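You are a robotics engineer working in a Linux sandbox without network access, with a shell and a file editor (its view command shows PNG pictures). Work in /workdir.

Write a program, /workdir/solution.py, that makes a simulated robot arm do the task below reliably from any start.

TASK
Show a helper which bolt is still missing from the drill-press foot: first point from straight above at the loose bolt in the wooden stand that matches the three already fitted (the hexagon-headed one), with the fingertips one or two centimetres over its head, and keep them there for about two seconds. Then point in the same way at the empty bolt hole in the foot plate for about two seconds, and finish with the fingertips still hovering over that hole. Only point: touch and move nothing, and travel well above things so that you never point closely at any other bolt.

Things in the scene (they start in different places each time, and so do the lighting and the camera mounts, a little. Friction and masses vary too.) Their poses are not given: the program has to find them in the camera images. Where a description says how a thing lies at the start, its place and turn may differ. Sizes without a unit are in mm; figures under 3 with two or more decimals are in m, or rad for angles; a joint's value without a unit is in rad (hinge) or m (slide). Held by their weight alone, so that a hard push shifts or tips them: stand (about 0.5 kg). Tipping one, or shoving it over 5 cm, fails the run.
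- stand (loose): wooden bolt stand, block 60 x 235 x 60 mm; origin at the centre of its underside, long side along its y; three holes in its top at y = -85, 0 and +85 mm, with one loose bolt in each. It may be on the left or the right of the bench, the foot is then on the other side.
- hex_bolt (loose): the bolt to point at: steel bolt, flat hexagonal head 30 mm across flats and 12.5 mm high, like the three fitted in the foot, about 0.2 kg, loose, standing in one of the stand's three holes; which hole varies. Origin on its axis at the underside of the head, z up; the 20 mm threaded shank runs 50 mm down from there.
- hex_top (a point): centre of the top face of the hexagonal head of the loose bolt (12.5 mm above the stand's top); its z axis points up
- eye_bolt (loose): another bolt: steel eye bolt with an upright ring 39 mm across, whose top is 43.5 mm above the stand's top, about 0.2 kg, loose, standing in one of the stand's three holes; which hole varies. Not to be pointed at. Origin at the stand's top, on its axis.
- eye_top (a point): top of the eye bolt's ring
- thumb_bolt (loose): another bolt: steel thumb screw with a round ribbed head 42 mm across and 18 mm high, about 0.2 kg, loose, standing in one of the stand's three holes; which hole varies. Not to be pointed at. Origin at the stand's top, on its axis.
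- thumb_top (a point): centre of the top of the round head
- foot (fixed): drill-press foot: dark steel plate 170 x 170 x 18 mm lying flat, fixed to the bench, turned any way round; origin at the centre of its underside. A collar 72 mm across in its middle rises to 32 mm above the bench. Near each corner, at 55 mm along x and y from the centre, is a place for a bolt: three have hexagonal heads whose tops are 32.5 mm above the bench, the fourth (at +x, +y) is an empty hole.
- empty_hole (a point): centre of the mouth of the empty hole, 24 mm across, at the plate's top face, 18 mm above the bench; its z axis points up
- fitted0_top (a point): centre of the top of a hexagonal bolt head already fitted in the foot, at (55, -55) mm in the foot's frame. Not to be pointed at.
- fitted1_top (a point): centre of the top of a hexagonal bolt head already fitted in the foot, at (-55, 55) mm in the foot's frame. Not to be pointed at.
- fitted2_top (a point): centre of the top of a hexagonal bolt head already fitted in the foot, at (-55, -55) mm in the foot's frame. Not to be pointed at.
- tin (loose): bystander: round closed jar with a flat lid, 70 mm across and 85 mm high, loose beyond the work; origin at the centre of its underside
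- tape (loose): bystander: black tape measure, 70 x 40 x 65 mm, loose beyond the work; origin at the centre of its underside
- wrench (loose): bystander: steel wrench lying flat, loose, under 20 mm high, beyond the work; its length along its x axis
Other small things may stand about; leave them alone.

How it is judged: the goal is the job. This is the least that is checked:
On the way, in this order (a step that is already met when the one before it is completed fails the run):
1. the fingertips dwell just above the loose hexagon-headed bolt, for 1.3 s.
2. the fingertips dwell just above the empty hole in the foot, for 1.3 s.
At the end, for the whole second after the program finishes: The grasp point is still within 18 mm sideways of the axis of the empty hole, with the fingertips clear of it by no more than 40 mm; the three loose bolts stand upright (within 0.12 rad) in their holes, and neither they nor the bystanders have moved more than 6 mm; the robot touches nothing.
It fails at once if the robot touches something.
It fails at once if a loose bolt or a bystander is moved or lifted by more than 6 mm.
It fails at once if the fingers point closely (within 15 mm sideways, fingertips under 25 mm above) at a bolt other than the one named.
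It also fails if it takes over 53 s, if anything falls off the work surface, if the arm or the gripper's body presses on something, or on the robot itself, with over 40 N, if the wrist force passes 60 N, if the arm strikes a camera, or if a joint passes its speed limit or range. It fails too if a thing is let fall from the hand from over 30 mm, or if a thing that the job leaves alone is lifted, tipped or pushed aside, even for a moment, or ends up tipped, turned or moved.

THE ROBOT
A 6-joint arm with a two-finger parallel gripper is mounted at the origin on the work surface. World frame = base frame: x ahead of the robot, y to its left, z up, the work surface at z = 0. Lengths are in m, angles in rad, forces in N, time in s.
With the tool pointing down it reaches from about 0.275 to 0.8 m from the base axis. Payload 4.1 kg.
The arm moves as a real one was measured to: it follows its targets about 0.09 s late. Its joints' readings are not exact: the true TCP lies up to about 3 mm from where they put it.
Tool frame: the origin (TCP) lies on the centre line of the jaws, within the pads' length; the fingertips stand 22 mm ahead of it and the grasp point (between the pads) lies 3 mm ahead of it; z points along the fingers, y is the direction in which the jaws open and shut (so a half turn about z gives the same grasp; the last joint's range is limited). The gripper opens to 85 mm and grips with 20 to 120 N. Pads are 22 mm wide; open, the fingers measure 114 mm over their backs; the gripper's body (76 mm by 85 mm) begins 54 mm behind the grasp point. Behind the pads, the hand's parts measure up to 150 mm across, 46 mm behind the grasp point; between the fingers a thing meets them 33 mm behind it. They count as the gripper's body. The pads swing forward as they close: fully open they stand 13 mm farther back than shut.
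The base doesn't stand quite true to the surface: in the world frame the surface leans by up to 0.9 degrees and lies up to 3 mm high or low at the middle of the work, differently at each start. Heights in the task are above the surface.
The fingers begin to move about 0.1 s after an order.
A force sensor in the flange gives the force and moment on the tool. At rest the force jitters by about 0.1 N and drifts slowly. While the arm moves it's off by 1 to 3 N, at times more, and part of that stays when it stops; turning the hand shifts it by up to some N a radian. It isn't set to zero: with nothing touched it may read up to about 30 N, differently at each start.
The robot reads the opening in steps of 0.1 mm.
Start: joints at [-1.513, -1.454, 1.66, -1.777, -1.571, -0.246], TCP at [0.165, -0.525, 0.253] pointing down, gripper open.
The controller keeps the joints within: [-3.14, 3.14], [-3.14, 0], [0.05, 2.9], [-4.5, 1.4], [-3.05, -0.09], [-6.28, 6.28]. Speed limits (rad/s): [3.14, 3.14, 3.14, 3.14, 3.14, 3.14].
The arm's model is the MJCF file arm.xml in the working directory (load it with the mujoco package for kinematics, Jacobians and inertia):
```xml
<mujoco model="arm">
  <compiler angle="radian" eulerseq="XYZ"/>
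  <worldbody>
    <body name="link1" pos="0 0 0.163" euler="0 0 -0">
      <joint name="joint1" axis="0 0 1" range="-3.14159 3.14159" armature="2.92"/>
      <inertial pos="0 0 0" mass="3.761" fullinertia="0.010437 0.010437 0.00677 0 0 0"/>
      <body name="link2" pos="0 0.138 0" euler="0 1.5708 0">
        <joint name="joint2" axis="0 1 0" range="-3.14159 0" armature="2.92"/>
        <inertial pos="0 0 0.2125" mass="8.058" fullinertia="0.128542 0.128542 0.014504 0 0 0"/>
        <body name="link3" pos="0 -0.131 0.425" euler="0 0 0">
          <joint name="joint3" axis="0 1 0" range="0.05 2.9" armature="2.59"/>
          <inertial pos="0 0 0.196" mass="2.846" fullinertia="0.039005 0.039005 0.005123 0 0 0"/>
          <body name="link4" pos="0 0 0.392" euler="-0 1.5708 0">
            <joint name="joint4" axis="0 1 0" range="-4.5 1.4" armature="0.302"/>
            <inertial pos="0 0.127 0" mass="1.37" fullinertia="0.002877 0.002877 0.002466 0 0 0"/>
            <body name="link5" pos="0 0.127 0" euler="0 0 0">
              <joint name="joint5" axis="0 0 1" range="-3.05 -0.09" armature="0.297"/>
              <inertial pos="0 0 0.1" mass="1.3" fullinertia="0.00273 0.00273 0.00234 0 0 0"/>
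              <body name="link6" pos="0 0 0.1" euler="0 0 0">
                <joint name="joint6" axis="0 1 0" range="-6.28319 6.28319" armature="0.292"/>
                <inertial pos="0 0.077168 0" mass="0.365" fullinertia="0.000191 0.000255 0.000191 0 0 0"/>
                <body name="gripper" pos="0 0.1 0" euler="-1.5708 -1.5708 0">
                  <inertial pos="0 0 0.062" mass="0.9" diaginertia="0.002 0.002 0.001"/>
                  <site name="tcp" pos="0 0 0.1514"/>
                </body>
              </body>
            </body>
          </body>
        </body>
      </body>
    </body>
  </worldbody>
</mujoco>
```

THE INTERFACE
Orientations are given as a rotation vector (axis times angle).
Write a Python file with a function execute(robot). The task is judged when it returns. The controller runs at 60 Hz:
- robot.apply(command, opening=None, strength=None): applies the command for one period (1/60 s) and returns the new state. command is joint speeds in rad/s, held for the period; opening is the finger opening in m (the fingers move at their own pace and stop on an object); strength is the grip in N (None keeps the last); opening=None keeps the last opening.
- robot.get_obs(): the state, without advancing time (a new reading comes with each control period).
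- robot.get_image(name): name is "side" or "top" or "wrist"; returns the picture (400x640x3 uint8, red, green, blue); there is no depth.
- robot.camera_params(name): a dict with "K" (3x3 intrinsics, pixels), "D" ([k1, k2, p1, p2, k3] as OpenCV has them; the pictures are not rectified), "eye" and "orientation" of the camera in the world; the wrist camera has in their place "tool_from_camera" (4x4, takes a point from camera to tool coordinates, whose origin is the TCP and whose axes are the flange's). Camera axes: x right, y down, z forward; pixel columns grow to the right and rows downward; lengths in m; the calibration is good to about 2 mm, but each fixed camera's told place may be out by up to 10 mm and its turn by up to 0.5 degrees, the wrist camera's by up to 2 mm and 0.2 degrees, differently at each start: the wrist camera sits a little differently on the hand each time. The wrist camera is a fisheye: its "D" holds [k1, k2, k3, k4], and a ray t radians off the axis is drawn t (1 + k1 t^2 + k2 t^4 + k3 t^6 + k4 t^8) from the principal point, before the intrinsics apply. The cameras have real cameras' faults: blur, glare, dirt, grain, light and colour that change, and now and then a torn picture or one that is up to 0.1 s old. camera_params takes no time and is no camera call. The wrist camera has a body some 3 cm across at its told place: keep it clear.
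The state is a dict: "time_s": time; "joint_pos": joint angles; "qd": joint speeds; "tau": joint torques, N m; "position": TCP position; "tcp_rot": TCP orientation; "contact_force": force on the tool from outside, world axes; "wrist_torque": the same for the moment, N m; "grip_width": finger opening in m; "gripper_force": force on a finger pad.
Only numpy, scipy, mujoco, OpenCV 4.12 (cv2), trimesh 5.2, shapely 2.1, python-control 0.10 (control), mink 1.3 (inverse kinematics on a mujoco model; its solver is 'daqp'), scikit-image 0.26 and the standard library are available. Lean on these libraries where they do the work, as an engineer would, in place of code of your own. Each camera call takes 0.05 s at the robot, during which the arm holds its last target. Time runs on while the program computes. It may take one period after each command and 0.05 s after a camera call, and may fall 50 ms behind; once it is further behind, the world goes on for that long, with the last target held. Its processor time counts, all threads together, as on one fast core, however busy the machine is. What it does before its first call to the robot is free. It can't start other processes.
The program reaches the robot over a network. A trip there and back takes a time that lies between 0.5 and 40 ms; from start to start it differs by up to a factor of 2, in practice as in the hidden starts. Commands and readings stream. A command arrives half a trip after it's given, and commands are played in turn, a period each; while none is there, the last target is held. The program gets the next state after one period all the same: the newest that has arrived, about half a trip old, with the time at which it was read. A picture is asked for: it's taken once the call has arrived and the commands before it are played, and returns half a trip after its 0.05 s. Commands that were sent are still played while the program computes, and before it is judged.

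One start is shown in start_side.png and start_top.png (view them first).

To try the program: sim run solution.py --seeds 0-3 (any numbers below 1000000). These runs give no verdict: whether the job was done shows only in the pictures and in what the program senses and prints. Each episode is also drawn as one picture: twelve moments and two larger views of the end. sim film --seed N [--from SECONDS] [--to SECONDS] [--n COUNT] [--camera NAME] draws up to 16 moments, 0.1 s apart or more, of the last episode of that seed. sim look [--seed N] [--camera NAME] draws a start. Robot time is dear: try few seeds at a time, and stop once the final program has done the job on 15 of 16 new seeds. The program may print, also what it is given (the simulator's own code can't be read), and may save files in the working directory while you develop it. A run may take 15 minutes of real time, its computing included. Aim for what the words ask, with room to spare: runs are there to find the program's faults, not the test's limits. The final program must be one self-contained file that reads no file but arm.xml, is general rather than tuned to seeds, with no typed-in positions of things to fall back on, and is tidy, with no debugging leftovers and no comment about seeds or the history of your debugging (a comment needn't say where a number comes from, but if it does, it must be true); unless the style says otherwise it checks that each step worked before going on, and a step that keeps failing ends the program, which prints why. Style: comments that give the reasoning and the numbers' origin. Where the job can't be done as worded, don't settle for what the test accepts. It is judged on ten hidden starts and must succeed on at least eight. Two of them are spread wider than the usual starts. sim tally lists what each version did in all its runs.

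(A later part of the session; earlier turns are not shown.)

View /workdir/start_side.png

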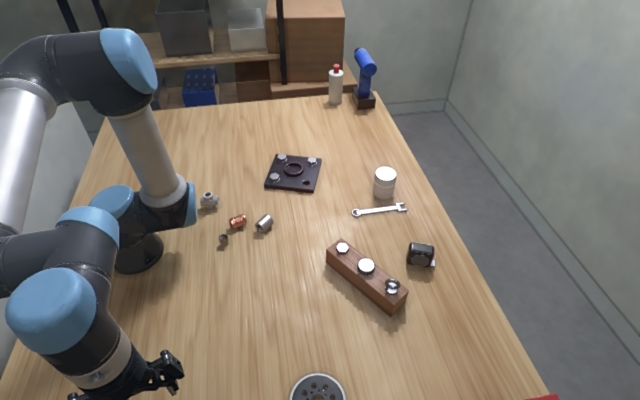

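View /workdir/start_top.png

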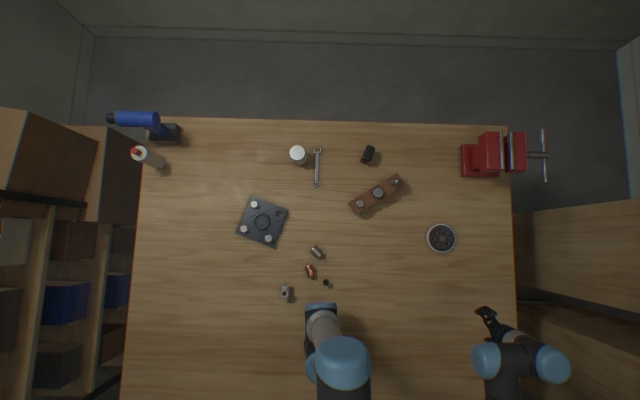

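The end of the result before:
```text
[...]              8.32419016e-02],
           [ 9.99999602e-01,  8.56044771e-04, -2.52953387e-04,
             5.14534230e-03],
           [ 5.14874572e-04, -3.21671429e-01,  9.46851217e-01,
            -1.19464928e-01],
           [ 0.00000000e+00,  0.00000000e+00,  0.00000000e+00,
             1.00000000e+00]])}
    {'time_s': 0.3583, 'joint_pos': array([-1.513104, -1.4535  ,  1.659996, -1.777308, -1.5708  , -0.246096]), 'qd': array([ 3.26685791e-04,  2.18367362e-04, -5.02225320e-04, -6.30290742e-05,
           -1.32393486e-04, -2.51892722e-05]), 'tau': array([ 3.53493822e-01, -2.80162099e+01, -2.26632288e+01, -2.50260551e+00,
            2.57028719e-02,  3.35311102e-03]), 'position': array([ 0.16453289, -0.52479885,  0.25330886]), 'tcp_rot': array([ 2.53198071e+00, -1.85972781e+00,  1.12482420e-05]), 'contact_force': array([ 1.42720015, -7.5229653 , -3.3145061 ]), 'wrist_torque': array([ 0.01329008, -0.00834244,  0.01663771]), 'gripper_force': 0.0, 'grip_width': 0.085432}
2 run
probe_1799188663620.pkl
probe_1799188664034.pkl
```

```bash
cd /workdir; mkdir -p tops; for s in $(seq 10 57); do p=$(sim look --seed $s --camera top | awk '{print $2}'); cp $p tops/$s.png; done; python -c "
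import cv2,numpy as np
ims=[cv2.imread(f'tops/{i}.png')[110:310,180:500] for i in range(10,58)]
cv2.imwrite('m.png',np.vstack([np.hstack(ims[i:i+6]) for i in range(0,48,6)]))"
```

View /workdir/m.png

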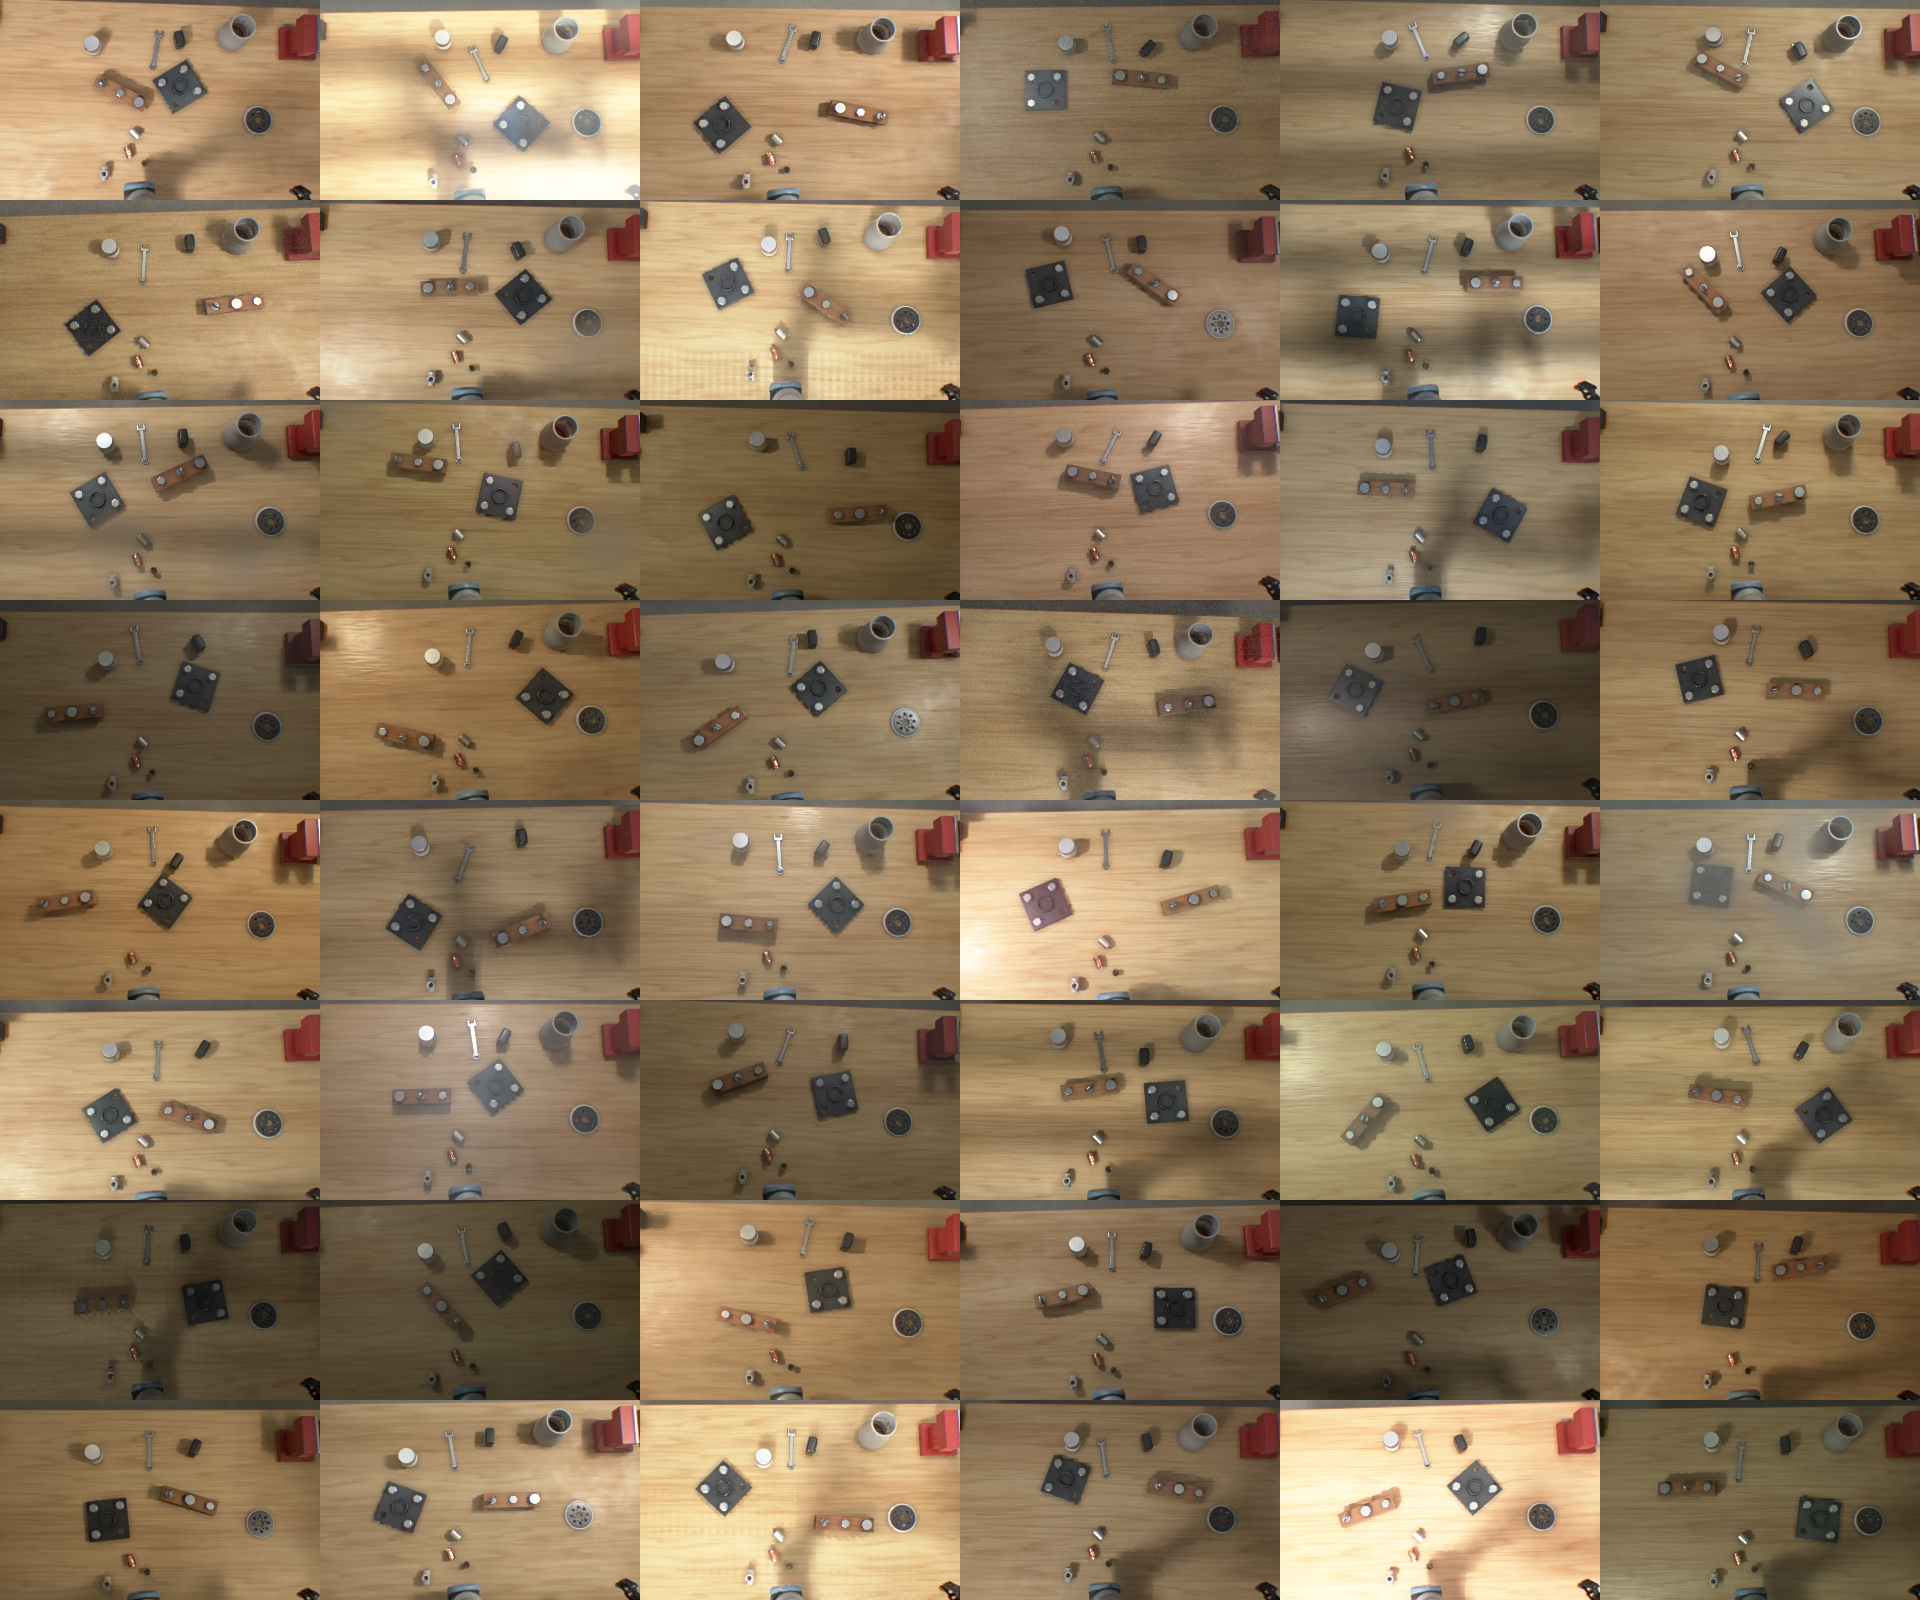

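```bash
cd /workdir; ls; cat > vis.py <<'E'
import cv2
import numpy as np
from scipy.spatial.transform import Rotation

STAND_HALF = np.array([0.030, 0.1175])
STAND_TOP = 0.060
STAND_HOLES = np.array([[0.0, -0.085], [0.0, 0.0], [0.0, 0.085]])
FOOT_HALF = np.array([0.085, 0.085])
FOOT_TOP = 0.018
FOOT_PLACES = 0.055 * np.array([[1, 1], [-1, 1], [-1, -1], [1, -1]])

def turn(angle):
    c, s = np.cos(angle), np.sin(angle)
    return np.array([[c, -s], [s, c]])

class View:
    def __init__(self, image, params, rotation, eye, fisheye):
        self.image = np.log(image.astype(np.float32) + 10.0)
        self.K, self.D = np.asarray(params["K"], float), np.asarray(params["D"], float)
        self.rotation, self.eye, self.fisheye = rotation, eye, fisheye

    def project(self, points):
        local = ((points - self.eye) @ self.rotation).reshape(-1, 1, 3)
        lens = cv2.fisheye if self.fisheye else cv2
        pixels = lens.projectPoints(local, np.zeros(3), np.zeros(3), self.K, self.D)[0]
        return pixels.reshape(points.shape[:-1] + (2,)).astype(np.float32)

    def sample(self, points):
        return cv2.remap(self.image, self.project(points), None, cv2.INTER_LINEAR, borderMode=cv2.BORDER_REPLICATE)

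def grid(centre, half, step, z):
    n = np.round(np.broadcast_to(half, 2) / step).astype(int)
    x, y = np.mgrid[-n[0]:n[0] + 1, -n[1]:n[1] + 1] * step
    return np.dstack([x + centre[0], y + centre[1], np.full_like(x, z)])

def mean_under(channel, mask):
    return cv2.filter2D(channel, -1, (mask / mask.sum()).astype(np.float32), borderType=cv2.BORDER_REPLICATE)

def contrast(channel, a, b):
    return cv2.filter2D(channel, -1, (a / a.sum() - b / b.sum()).astype(np.float32), borderType=cv2.BORDER_REPLICATE)

def foot_score(plan, u, v):
    red = plan[..., 0]
    h = FOOT_HALF[0]
    sides = [contrast(red, (abs(a - h - 0.008) < 0.006) & (abs(b) < h), (abs(a - h + 0.008) < 0.006) & (abs(b) < h))
             for a, b in ((u, v), (-u, v), (v, u), (-v, u))]
    return np.min(sides, axis=0) + 0.5*np.mean(sides, axis=0)

def stand_score(plan, u, v):
    redness = plan[..., 0] - plan[..., 1]
    warmth = plan[..., 0] - plan[..., 2]
    out = np.maximum(abs(u) - STAND_HALF[0], abs(v) - STAND_HALF[1])
    dist = [np.hypot(u - x, v - y) for x, y in STAND_HOLES]
    wood = (out < -0.002) & (np.min(dist, axis=0) > 0.022)
    rim = (out > 0.004) & (out < 0.024)
    cues = [contrast(redness, wood, rim & (s * u > 0)) for s in (1, -1)]
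    cues += [contrast(redness, wood & (d < 0.045), d < 0.013) for d in dist]
    return np.min(cues, axis=0) + 0.5*np.mean(cues, axis=0)

def search(view, score, z, period, centre=(0.55, 0.0), half=(0.42, 0.62), step=0.004):
    points = grid(centre, np.array(half), step, z)
    plan = view.sample(points)
    local = grid((0, 0), 0.15, step, 0)[..., :2]
    yaws = np.arange(0, period, np.radians(5))
    scores = np.array([score(plan, *np.moveaxis(local @ turn(yaw), -1, 0)) for yaw in yaws])
    best = scores.max(axis=0)
    r = np.linalg.norm(points[..., :2], axis=-1)
    best[(r < 0.3) | (r > 0.82)] = -np.inf
    found = []
    for _ in range(3):
        i, j = np.unravel_index(best.argmax(), best.shape)
        found.append((best[i, j], np.array([*points[i, j], yaws[scores[:, i, j].argmax()]])))
        best[np.linalg.norm(points - points[i, j], axis=-1) < 0.06] = -np.inf
    return found
E
cat > t1.py <<'E'
from vis import *
import time
cv2.setNumThreads(1)
P={'K':[[290.2,0,323.4],[0,290.2,203],[0,0,1]],'D':np.zeros(5)}
R=Rotation.from_rotvec([-2.1367,2.17,-0.1317]).as_matrix(); eye=np.array([0.412,0.01,1.23])
out=[]
for f in [f'tops/{i}.png' for i in range(10,58)]+[f'pics/look_{i}.png' for i in (1,2,3,4,6,8)]:
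    im=cv2.imread(f); v=View(im[...,::-1],P,R,eye,False)
    t=time.process_time()
    a=search(v,foot_score,FOOT_TOP,np.pi/2); b=search(v,stand_score,STAND_TOP,np.pi)
    print(f,np.round([x[0] for x in a],2),a[0][1].round(2),np.round([x[0] for x in b],3),b[0][1].round(2),round(time.process_time()-t,2))
    for (s,p),h in ((a[0],FOOT_HALF),(b[0],STAND_HALF)):
        c=(np.array([[1,1],[-1,1],[-1,-1],[1,-1]])*h)@turn(p[3]).T+p[:2]
        cv2.polylines(im,[v.project(np.c_[c,[p[2]]*4]).round().astype(np.int32)],True,(0,255,0))
    out.append(im[110:310,180:500])
cv2.imwrite('m.png',np.vstack([np.hstack(out[i:i+6]) for i in range(0,54,6)]))
E
python t1.py
```

View /workdir/m.png

```text
arm.xml
data
m.png
pics
probe.py
start_side.png
start_top.png
tops
tops/10.png [0.85 0.18 0.13] [ 0.59 -0.14  0.02  0.52] [0.144 0.066 0.056] [0.57 0.11 0.06 2.62] 0.77
tops/11.png [0.44 0.12 0.11] [ 0.44 -0.22  0.02  0.79] [0.109 0.068 0.038] [0.61 0.12 0.06 2.18] 0.76
tops/12.png [0.83 0.13 0.13] [0.44 0.28 0.02 0.7 ] [0.176 0.095 0.088] [ 0.48 -0.29  0.06  2.97] 0.78
tops/13.png [0.31 0.14 0.11] [0.59 0.26 0.02 0.  ] [0.145 0.078 0.057] [ 0.62 -0.14  0.06  3.05] 0.77
tops/14.png [0.72 0.14 0.14] [0.51 0.13 0.02 1.31] [0.11  0.066 0.064] [ 0.65 -0.14  0.06  0.09] 0.73
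tops/15.png [0.29 0.11 0.11] [ 0.5  -0.23  0.02  0.35] [0.17  0.055 0.054] [0.67 0.11 0.06 2.62] 0.71
tops/16.png [1.13 0.14 0.14] [0.43 0.23 0.02 0.7 ] [0.178 0.072 0.071] [ 0.51 -0.36  0.06  0.09] 0.72
tops/17.png [1.09 0.14 0.14] [ 0.55 -0.23  0.02  0.7 ] [0.115 0.064 0.063] [0.59 0.07 0.06 0.  ] 0.75
tops/18.png [0.81 0.11 0.1 ] [0.61 0.25 0.02 0.44] [0.152 0.063 0.061] [ 0.51 -0.16  0.06  2.53] 0.74
tops/19.png [0.91 0.14 0.13] [0.61 0.25 0.02 0.26] [0.102 0.063 0.062] [ 0.6  -0.19  0.06  2.53] 0.75
tops/20.png [0.8  0.2  0.17] [0.47 0.3  0.02 1.48] [0.16  0.098 0.064] [ 0.6  -0.28  0.06  0.  ] 0.73
tops/21.png [0.82 0.24 0.16] [ 0.56 -0.18  0.02  0.7 ] [0.147 0.085 0.056] [0.59 0.18 0.06 2.36] 0.74
tops/22.png [0.4  0.16 0.11] [0.55 0.21 0.02 0.52] [0.2   0.068 0.061] [ 0.65 -0.14  0.06  0.44] 0.74
tops/23.png [0.55 0.21 0.15] [ 0.55 -0.13  0.02  1.31] [0.149 0.063 0.058] [0.69 0.2  0.06 2.97] 0.75
tops/24.png [0.53 0.14 0.13] [0.45 0.26 0.02 0.52] [0.188 0.092 0.075] [ 0.47 -0.29  0.06  0.09] 0.74
tops/25.png [0.71 0.13 0.13] [ 0.58 -0.2   0.02  0.26] [0.114 0.079 0.058] [0.63 0.06 0.06 2.97] 0.75
tops/26.png [0.76 0.15 0.13] [ 0.47 -0.3   0.02  1.05] [0.135 0.115 0.063] [0.58 0.17 0.06 3.05] 0.73
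tops/27.png [0.71 0.15 0.14] [0.53 0.19 0.02 1.22] [0.176 0.066 0.062] [ 0.55 -0.13  0.06  0.17] 0.75
tops/28.png [0.53 0.15 0.12] [ 0.59 -0.2   0.02  1.22] [0.187 0.069 0.057] [0.49 0.3  0.06 0.09] 0.7
tops/29.png [0.81 0.15 0.15] [ 0.55 -0.33  0.02  0.79] [0.179 0.085 0.057] [0.39 0.26 0.06 2.88] 0.71
tops/30.png [0.66 0.17 0.12] [ 0.58 -0.13  0.02  0.61] [0.239 0.075 0.07 ] [0.43 0.28 0.06 0.61] 0.67
tops/31.png [0.92 0.13 0.13] [0.59 0.12 0.02 1.05] [0.109 0.067 0.059] [ 0.51 -0.32  0.06  0.09] 0.71
tops/32.png [0.2  0.14 0.12] [0.58 0.28 0.02 0.96] [0.155 0.053 0.049] [ 0.53 -0.11  0.06  0.17] 0.74
tops/33.png [0.97 0.12 0.11] [0.63 0.2  0.02 0.26] [0.196 0.076 0.074] [ 0.57 -0.2   0.06  0.  ] 0.73
tops/34.png [0.87 0.17 0.16] [ 0.53 -0.08  0.02  0.87] [0.151 0.079 0.077] [0.53 0.34 0.06 0.17] 0.71
tops/35.png [0.87 0.12 0.11] [0.45 0.22 0.02 0.96] [0.169 0.061 0.057] [ 0.41 -0.22  0.06  0.35] 0.71
tops/36.png [0.68 0.11 0.1 ] [ 0.51 -0.2   0.02  0.79] [0.143 0.064 0.059] [0.45 0.16 0.06 3.05] 0.71
tops/37.png [0.47 0.12 0.1 ] [0.52 0.26 0.02 0.44] [0.188 0.107 0.088] [ 0.53 -0.35  0.06  0.26] 0.76
tops/38.png [0.68 0.2  0.15] [ 0.59 -0.16  0.02  1.48] [0.197 0.088 0.083] [0.53 0.1  0.06 0.17] 0.75
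tops/39.png [0.26 0.11 0.09] [0.6  0.15 0.02 1.4 ] [0.086 0.07  0.058] [ 0.59 -0.16  0.06  2.71] 0.74
tops/40.png [0.71 0.12 0.11] [0.48 0.16 0.02 0.52] [0.181 0.063 0.063] [ 0.46 -0.16  0.06  2.79] 0.76
tops/41.png [0.36 0.09 0.08] [ 0.59 -0.12  0.02  0.61] [0.093 0.035 0.035] [0.55 0.19 0.06 0.  ] 0.71
tops/42.png [0.53 0.16 0.11] [ 0.56 -0.2   0.02  0.17] [0.142 0.078 0.07 ] [0.62 0.2  0.06 0.35] 0.72
tops/43.png [0.91 0.16 0.16] [ 0.53 -0.25  0.02  0.09] [0.17  0.068 0.06 ] [0.58 0.07 0.06 0.09] 0.71
tops/44.png [1.05 0.14 0.14] [ 0.52 -0.27  0.02  0.52] [0.08  0.044 0.039] [0.46 0.26 0.06 0.87] 0.73
tops/45.png [0.7  0.12 0.11] [ 0.47 -0.32  0.02  0.61] [0.221 0.071 0.066] [0.55 0.12 0.06 2.97] 0.67
tops/46.png [0.88 0.14 0.14] [ 0.53 -0.24  0.02  0.17] [0.107 0.068 0.056] [0.52 0.18 0.06 0.09] 0.69
tops/47.png [0.65 0.12 0.12] [ 0.63 -0.14  0.02  0.7 ] [0.131 0.071 0.061] [0.51 0.1  0.06 2.36] 0.72
tops/48.png [0.73 0.12 0.11] [ 0.58 -0.17  0.02  0.17] [0.226 0.081 0.068] [0.46 0.17 0.06 2.88] 0.69
tops/49.png [0.98 0.14 0.13] [ 0.5  -0.28  0.02  1.48] [0.129 0.064 0.06 ] [0.55 0.18 0.06 0.17] 0.72
tops/50.png [0.6  0.12 0.12] [ 0.62 -0.1   0.02  0.35] [0.173 0.069 0.063] [0.58 0.34 0.06 0.35] 0.68
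tops/51.png [0.88 0.14 0.13] [0.51 0.1  0.02 1.48] [0.201 0.119 0.078] [ 0.66 -0.22  0.06  0.09] 0.69
tops/52.png [1.09 0.16 0.14] [0.46 0.17 0.02 0.09] [0.196 0.082 0.082] [ 0.53 -0.17  0.06  2.88] 0.73
tops/53.png [0.68 0.11 0.11] [0.51 0.28 0.02 1.22] [0.18  0.067 0.058] [ 0.53 -0.18  0.06  0.  ] 0.67
tops/54.png [0.88 0.11 0.11] [0.59 0.27 0.02 0.79] [0.232 0.105 0.094] [ 0.44 -0.23  0.06  3.05] 0.7
tops/55.png [0.85 0.15 0.15] [0.63 0.17 0.02 1.22] [0.163 0.066 0.064] [ 0.57 -0.29  0.06  2.97] 0.71
tops/56.png [0.9  0.13 0.1 ] [ 0.59 -0.2   0.02  0.7 ] [0.231 0.166 0.098] [0.5  0.25 0.06 0.35] 0.71
tops/57.png [0.63 0.18 0.14] [ 0.45 -0.3   0.02  1.4 ] [0.193 0.07  0.061] [0.59 0.25 0.06 0.  ] 0.71
pics/look_1.png [0.87 0.11 0.11] [0.6  0.15 0.02 1.05] [0.198 0.07  0.067] [ 0.57 -0.14  0.06  0.26] 0.72
pics/look_2.png [1.25 0.2  0.19] [ 0.57 -0.1   0.02  0.35] [0.201 0.113 0.08 ] [0.57 0.16 0.06 2.71] 0.71
pics/look_3.png [0.67 0.13 0.11] [0.58 0.1  0.02 0.96] [0.161 0.087 0.083] [ 0.56 -0.19  0.06  0.35] 0.71
pics/look_4.png [0.9  0.18 0.15] [ 0.5  -0.3   0.02  1.05] [0.153 0.068 0.064] [0.57 0.12 0.06 2.79] 0.69
pics/look_6.png [0.83 0.15 0.14] [ 0.53 -0.23  0.02  0.44] [0.161 0.075 0.065] [0.44 0.3  0.06 0.35] 0.69
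pics/look_8.png [1.   0.15 0.15] [ 0.57 -0.14  0.02  0.7 ] [0.159 0.07  0.069] [0.43 0.37 0.06 0.61] 0.7
```

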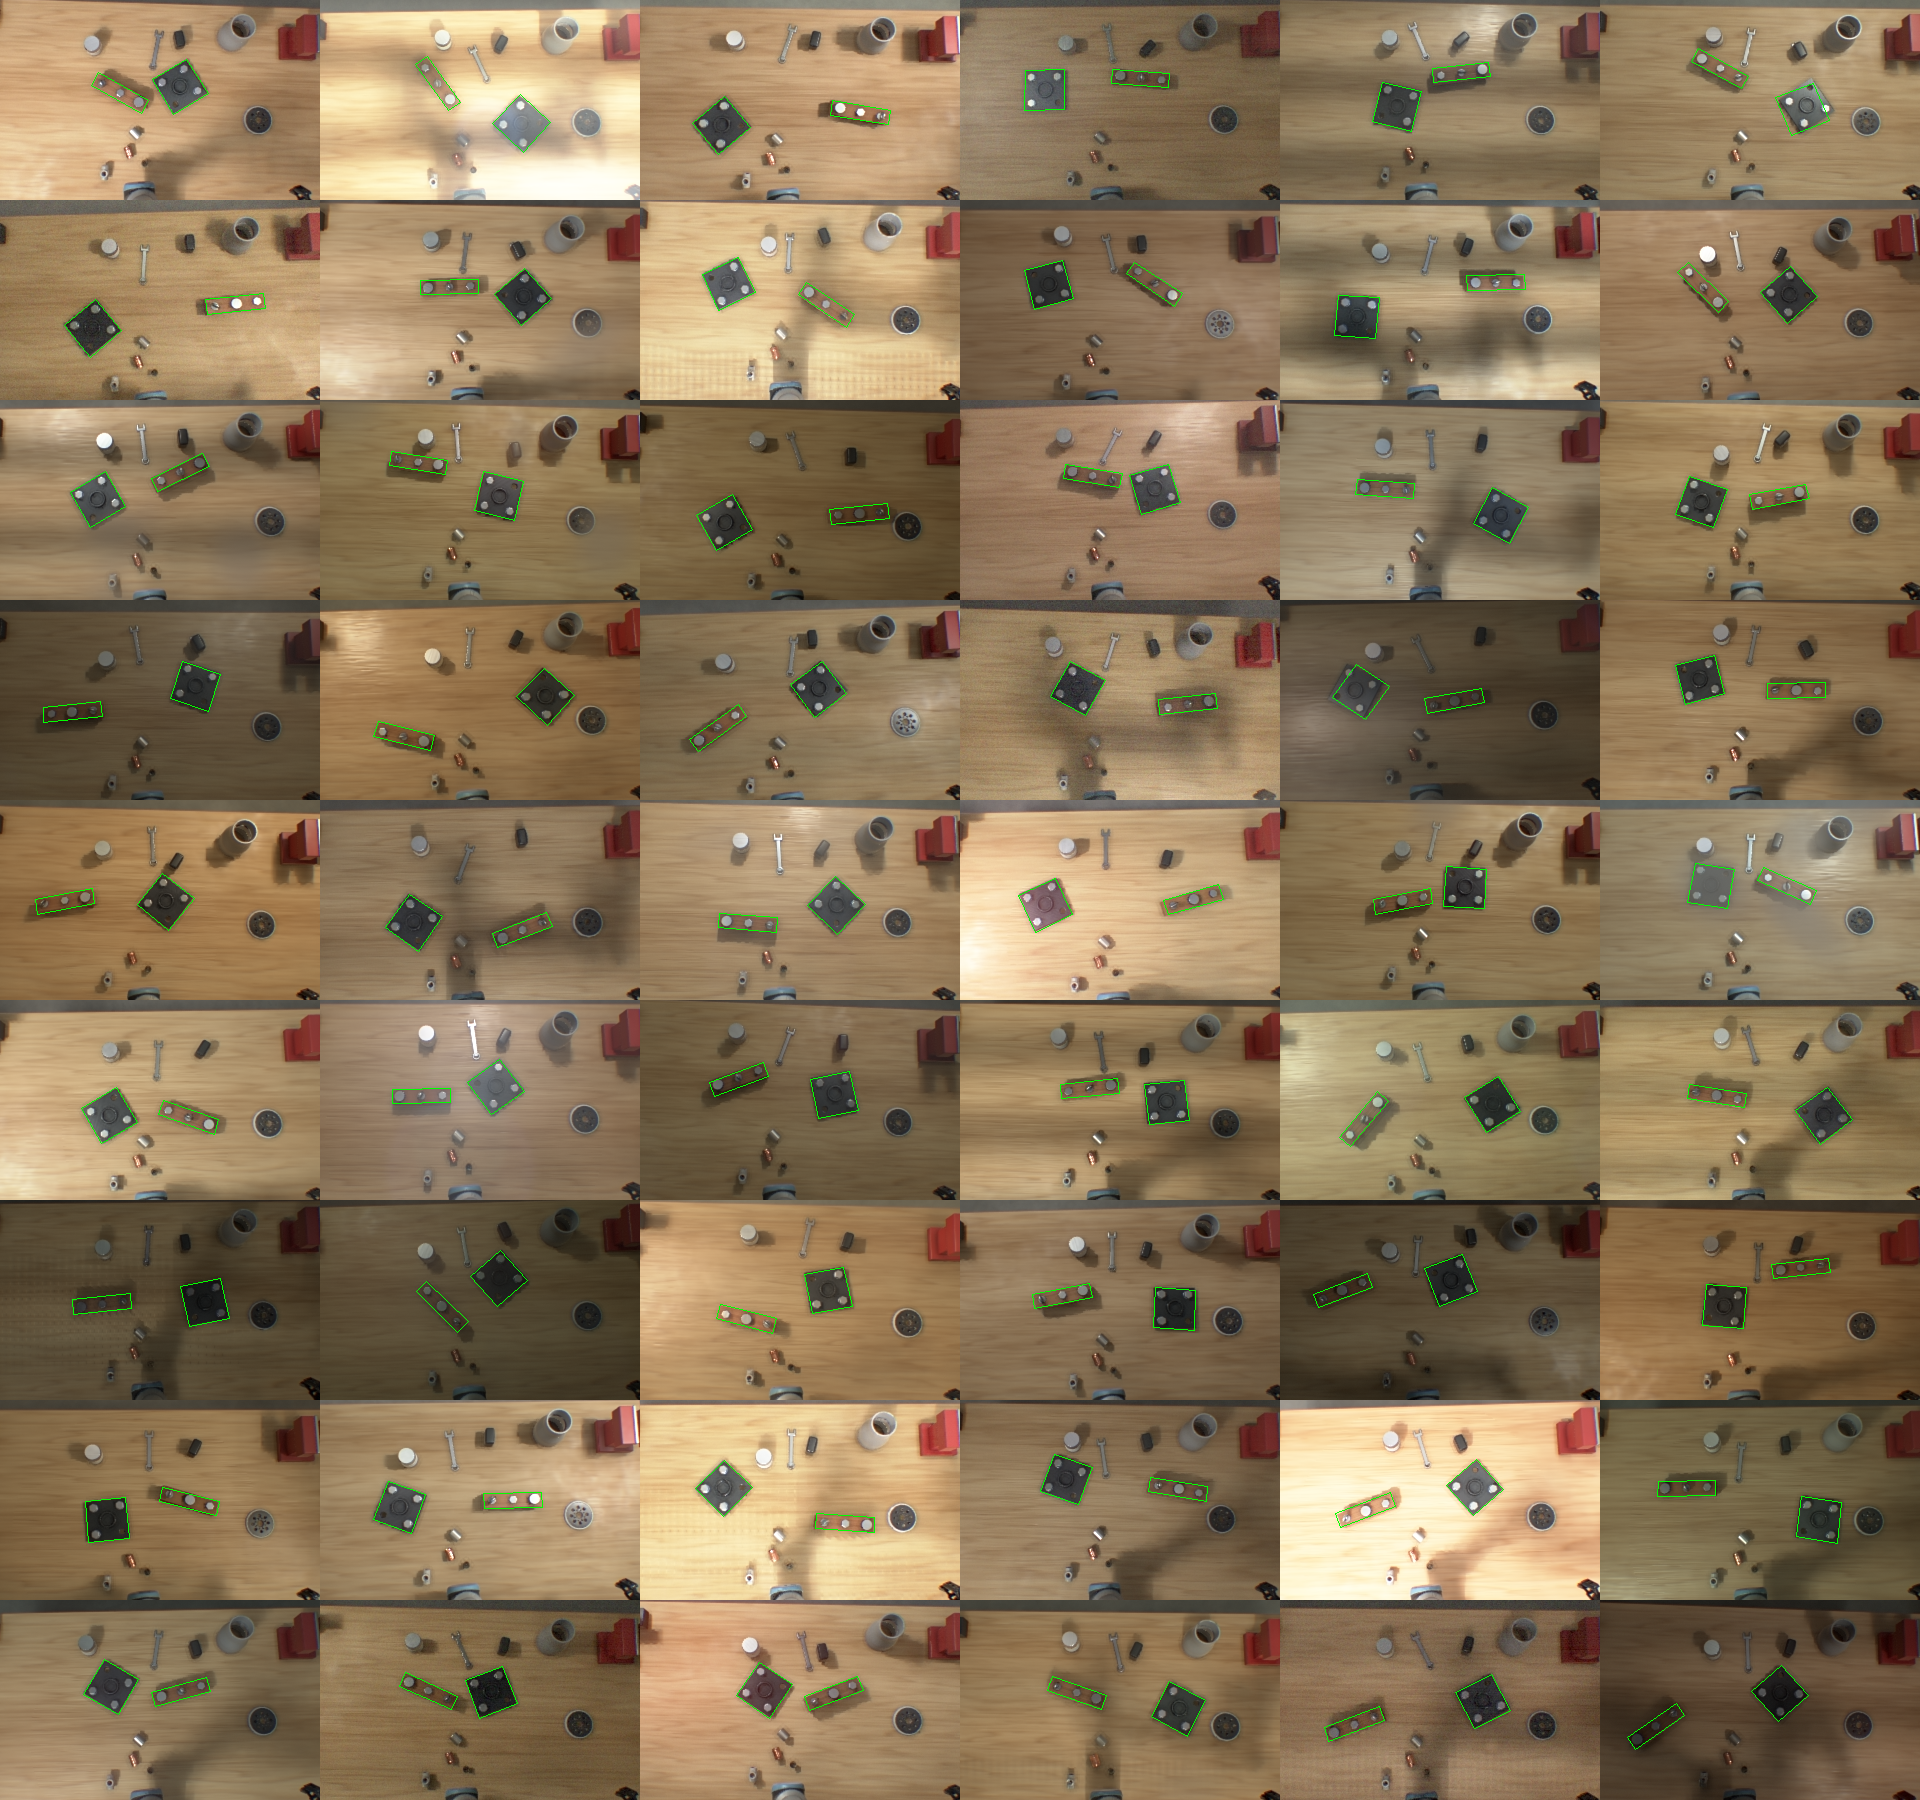

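```bash
cd /workdir; sed -i 's/    red = plan\[..., 0\]$/    red = plan[..., 0] + 2*(plan[..., 0]-plan[..., 2])/' vis.py; python t1.py | awk '{print $1,$2,$3,$4}' | sort -k2 | head -8
cat > arm.py <<'E'
import mink, mujoco
from scipy.interpolate import CubicSpline
DT = 1 / 60
TIP = 0.022
TRAVEL_Z = 0.18

def pointing_down(heading):
    c, s = np.cos(heading), np.sin(heading)
    return np.array([[c, s, 0], [s, -c, 0], [0, 0, -1.0]])

class Arm:
    def __init__(self, robot):
        self.kin = mink.Configuration(mujoco.MjModel.from_xml_path("arm.xml"))
        self.task = mink.FrameTask("tcp", "site", position_cost=1.0, orientation_cost=0.3)
        self.robot = robot
        self.state = robot.get_obs()
        self.target = np.array(self.state["joint_pos"], float)

    def tool(self, q):
        self.kin.update(q)
        T = self.kin.get_transform_frame_to_world("tcp", "site").as_matrix()
        return T

    def solve(self, tip, heading, q):
        self.kin.update(q)
        self.task.set_target(mink.SE3.from_rotation_and_translation(mink.SO3.from_matrix(pointing_down(heading)), tip + [0, 0, TIP]))
        for _ in range(30):
            if np.abs(self.task.compute_error(self.kin)).max() < 5e-5:
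                return self.kin.q
            self.kin.integrate_inplace(mink.solve_ik(self.kin, [self.task], 1.0, "daqp", damping=1e-6), 1.0)
        raise RuntimeError("reach")

    def step(self, q):
        self.state = self.robot.apply((q - self.target) / DT, opening=0.0, strength=20)
        self.target = q

    def hold(self, s):
        for _ in range(round(s / DT)):
            self.step(self.target)

    def move(self, tip, heading, speed=0.35):
        T = self.tool(self.target)
        start = T[:3, 3] + TIP * T[:3, 2]; h0 = np.arctan2(T[1, 0], T[0, 0])
        s = np.linspace(0, 1, 9)
        qs = [self.target]
        for k in s[1:]:
            qs.append(self.solve(start + k * (tip - start), h0 + k * (heading - h0), qs[-1]))
        path = CubicSpline(s, qs)
        dur = max(0.8, 1.875 * np.linalg.norm(tip - start) / speed, 1.875 * np.abs(path(s, 1)).max() / 1.5)
        t = np.linspace(0, 1, int(dur / DT) + 1)[1:]
        for q in path(t**3 * (10 - 15 * t + 6 * t * t)):
            self.step(q)
E
cat vis.py arm.py > survey.py; cat >> survey.py <<'E'
import pickle,time
def execute(robot):
    cv2.setNumThreads(1)
    arm=Arm(robot); d={}
    P=robot.camera_params('top'); ims=[robot.get_image('top') for _ in range(5)]
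    d['top']=(P,ims); d['wp']=robot.camera_params('wrist')
    d['open']=robot.get_image('wrist')
    v=View(np.median(ims,axis=0),P,Rotation.from_rotvec(P['orientation']).as_matrix(),P['eye'],False)
    things={'foot':search(v,foot_score,FOOT_TOP,np.pi/2)[0][1],'stand':search(v,stand_score,STAND_TOP,np.pi)[0][1]}
    for n,p in sorted(things.items(),key=lambda a:a[1][1]):
        h=np.arctan2(p[1],p[0]); views=[]
        for off in ((0.0,-0.07),(0.02,0),(-0.04,0),(0.0,0.07)):
            xy=p[:2]+turn(h)@(np.array(off)-[0.083,0])
            arm.move(np.array([*xy,TRAVEL_Z-0.015]),h)
            e=[]
            for i in range(5):
                arm.hold(0.08); e.append(np.abs(arm.state['joint_pos']-arm.target).max())
            ims=[robot.get_image('wrist') for _ in range(3)]
            arm.hold(0.03)
            views.append((arm.tool(arm.state['joint_pos']),ims))
        print(n,p.round(3),np.round(e,5),arm.state['time_s'],arm.state['grip_width'],arm.state['gripper_force'],arm.state['contact_force'].round(1))
        d[n]=(p,views)
    pickle.dump(d,open('data/s_%d.pkl'%(abs(P['eye'][0])*1e7),'wb')); print(int(P['eye'][0]*1e7))
E
sim run survey.py --seeds 8,11,32,39; ls data
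```

```text
tops/39.png [0.61 0.13 0.13]
tops/32.png [0.68 0.21 0.19]
tops/37.png [0.88 0.16 0.15]
tops/41.png [0.97 0.17 0.16]
tops/13.png [1.01 0.28 0.2
tops/11.png [1.04 0.2 0.16]
tops/15.png [1.08 0.19 0.17]
tops/22.png [1.08 0.23 0.19]
seed 8: ran (16.07 s, 0.69 s of it while the program computed)
  peaks (forces smoothed over 0.04 s; joint_speed as a share of its limit): {'wrist_N': 0.85, 'joint_speed': 0.23}
  printed:
    foot [ 0.57  -0.16   0.018  0.785] [4.2e-04 7.0e-05 3.0e-05 1.0e-05 1.0e-05] 8.2167 0.0 0.0 [ 3.6 -0.1  6.8]
    stand [0.422 0.344 0.06  0.698] [4.7e-04 8.0e-05 4.0e-05 1.0e-05 1.0e-05] 14.7667 0.0 0.0 [7.1 2.8 6.4]
    4331725
seed 11: ran (14.78 s, 0.64 s of it while the program computed)
  peaks (forces smoothed over 0.04 s; joint_speed as a share of its limit): {'wrist_N': 1.16, 'joint_speed': 0.25}
  printed:
    foot [ 0.43  -0.216  0.018  0.785] [5.5e-04 9.0e-05 2.0e-05 1.0e-05 1.0e-05] 7.525 0.0 0.0 [-5.2  4.1 -4.3]
    stand [0.594 0.136 0.06  2.269] [4.e-04 7.e-05 2.e-05 1.e-05 1.e-05] 13.4833 0.0 0.0 [-4.3  4.7 -5.1]
    3923469
seed 32: ran (15.61 s, 0.67 s of it while the program computed)
  peaks (forces smoothed over 0.04 s; joint_speed as a share of its limit): {'wrist_N': 1.03, 'joint_speed': 0.23}
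  printed:
    stand [ 0.506 -0.1    0.06   0.175] [5.e-04 8.e-05 3.e-05 1.e-05 1.e-05] 8.2 0.0 0.0 [ 4.8 -2.2  5.9]
    foot [0.562 0.316 0.018 1.047] [3.8e-04 6.0e-05 3.0e-05 1.0e-05 1.0e-05] 14.3083 0.0 0.0 [ 5.3 -1.5  5.6]
    4122925
seed 39: ran (15.07 s, 0.62 s of it while the program computed)
  peaks (forces smoothed over 0.04 s; joint_speed as a share of its limit): {'wrist_N': 1.51, 'joint_speed': 0.22}
  printed:
    stand [ 0.59  -0.176  0.06   2.705] [3.9e-04 7.0e-05 4.0e-05 1.0e-05 1.0e-05] 8.1583 0.0 0.0 [-10.8   9.9  -3.6]
    foot [0.602 0.144 0.018 1.484] [4.e-04 7.e-05 4.e-05 1.e-05 0.e+00] 13.775 0.0 0.0 [-10.7   9.   -3.8]
    3977199
seed 8 drawn, picture: /workdir/pics/film_6_8.png
seed 11 drawn, picture: /workdir/pics/film_6_11.png
seed 32 drawn, picture: /workdir/pics/film_6_32.png
seed 39 drawn, picture: /workdir/pics/film_6_39.png
4 run
probe_1799188663620.pkl
probe_1799188664034.pkl
s_3923469.pkl
s_3977199.pkl
s_4122925.pkl
s_4331725.pkl
```

```bash
cd /workdir; python -c "
import cv2,numpy as np,pickle,glob
rows=[]
for f in sorted(glob.glob('data/s_*')):
    d=pickle.load(open(f,'rb'))
    rows.append(np.hstack([d['stand'][1][0][1][0],d['stand'][1][1][1][0],d['foot'][1][1][1][0]]))
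cv2.imwrite('m.png',np.vstack(rows)[...,::-1])"
```

View /workdir/m.png

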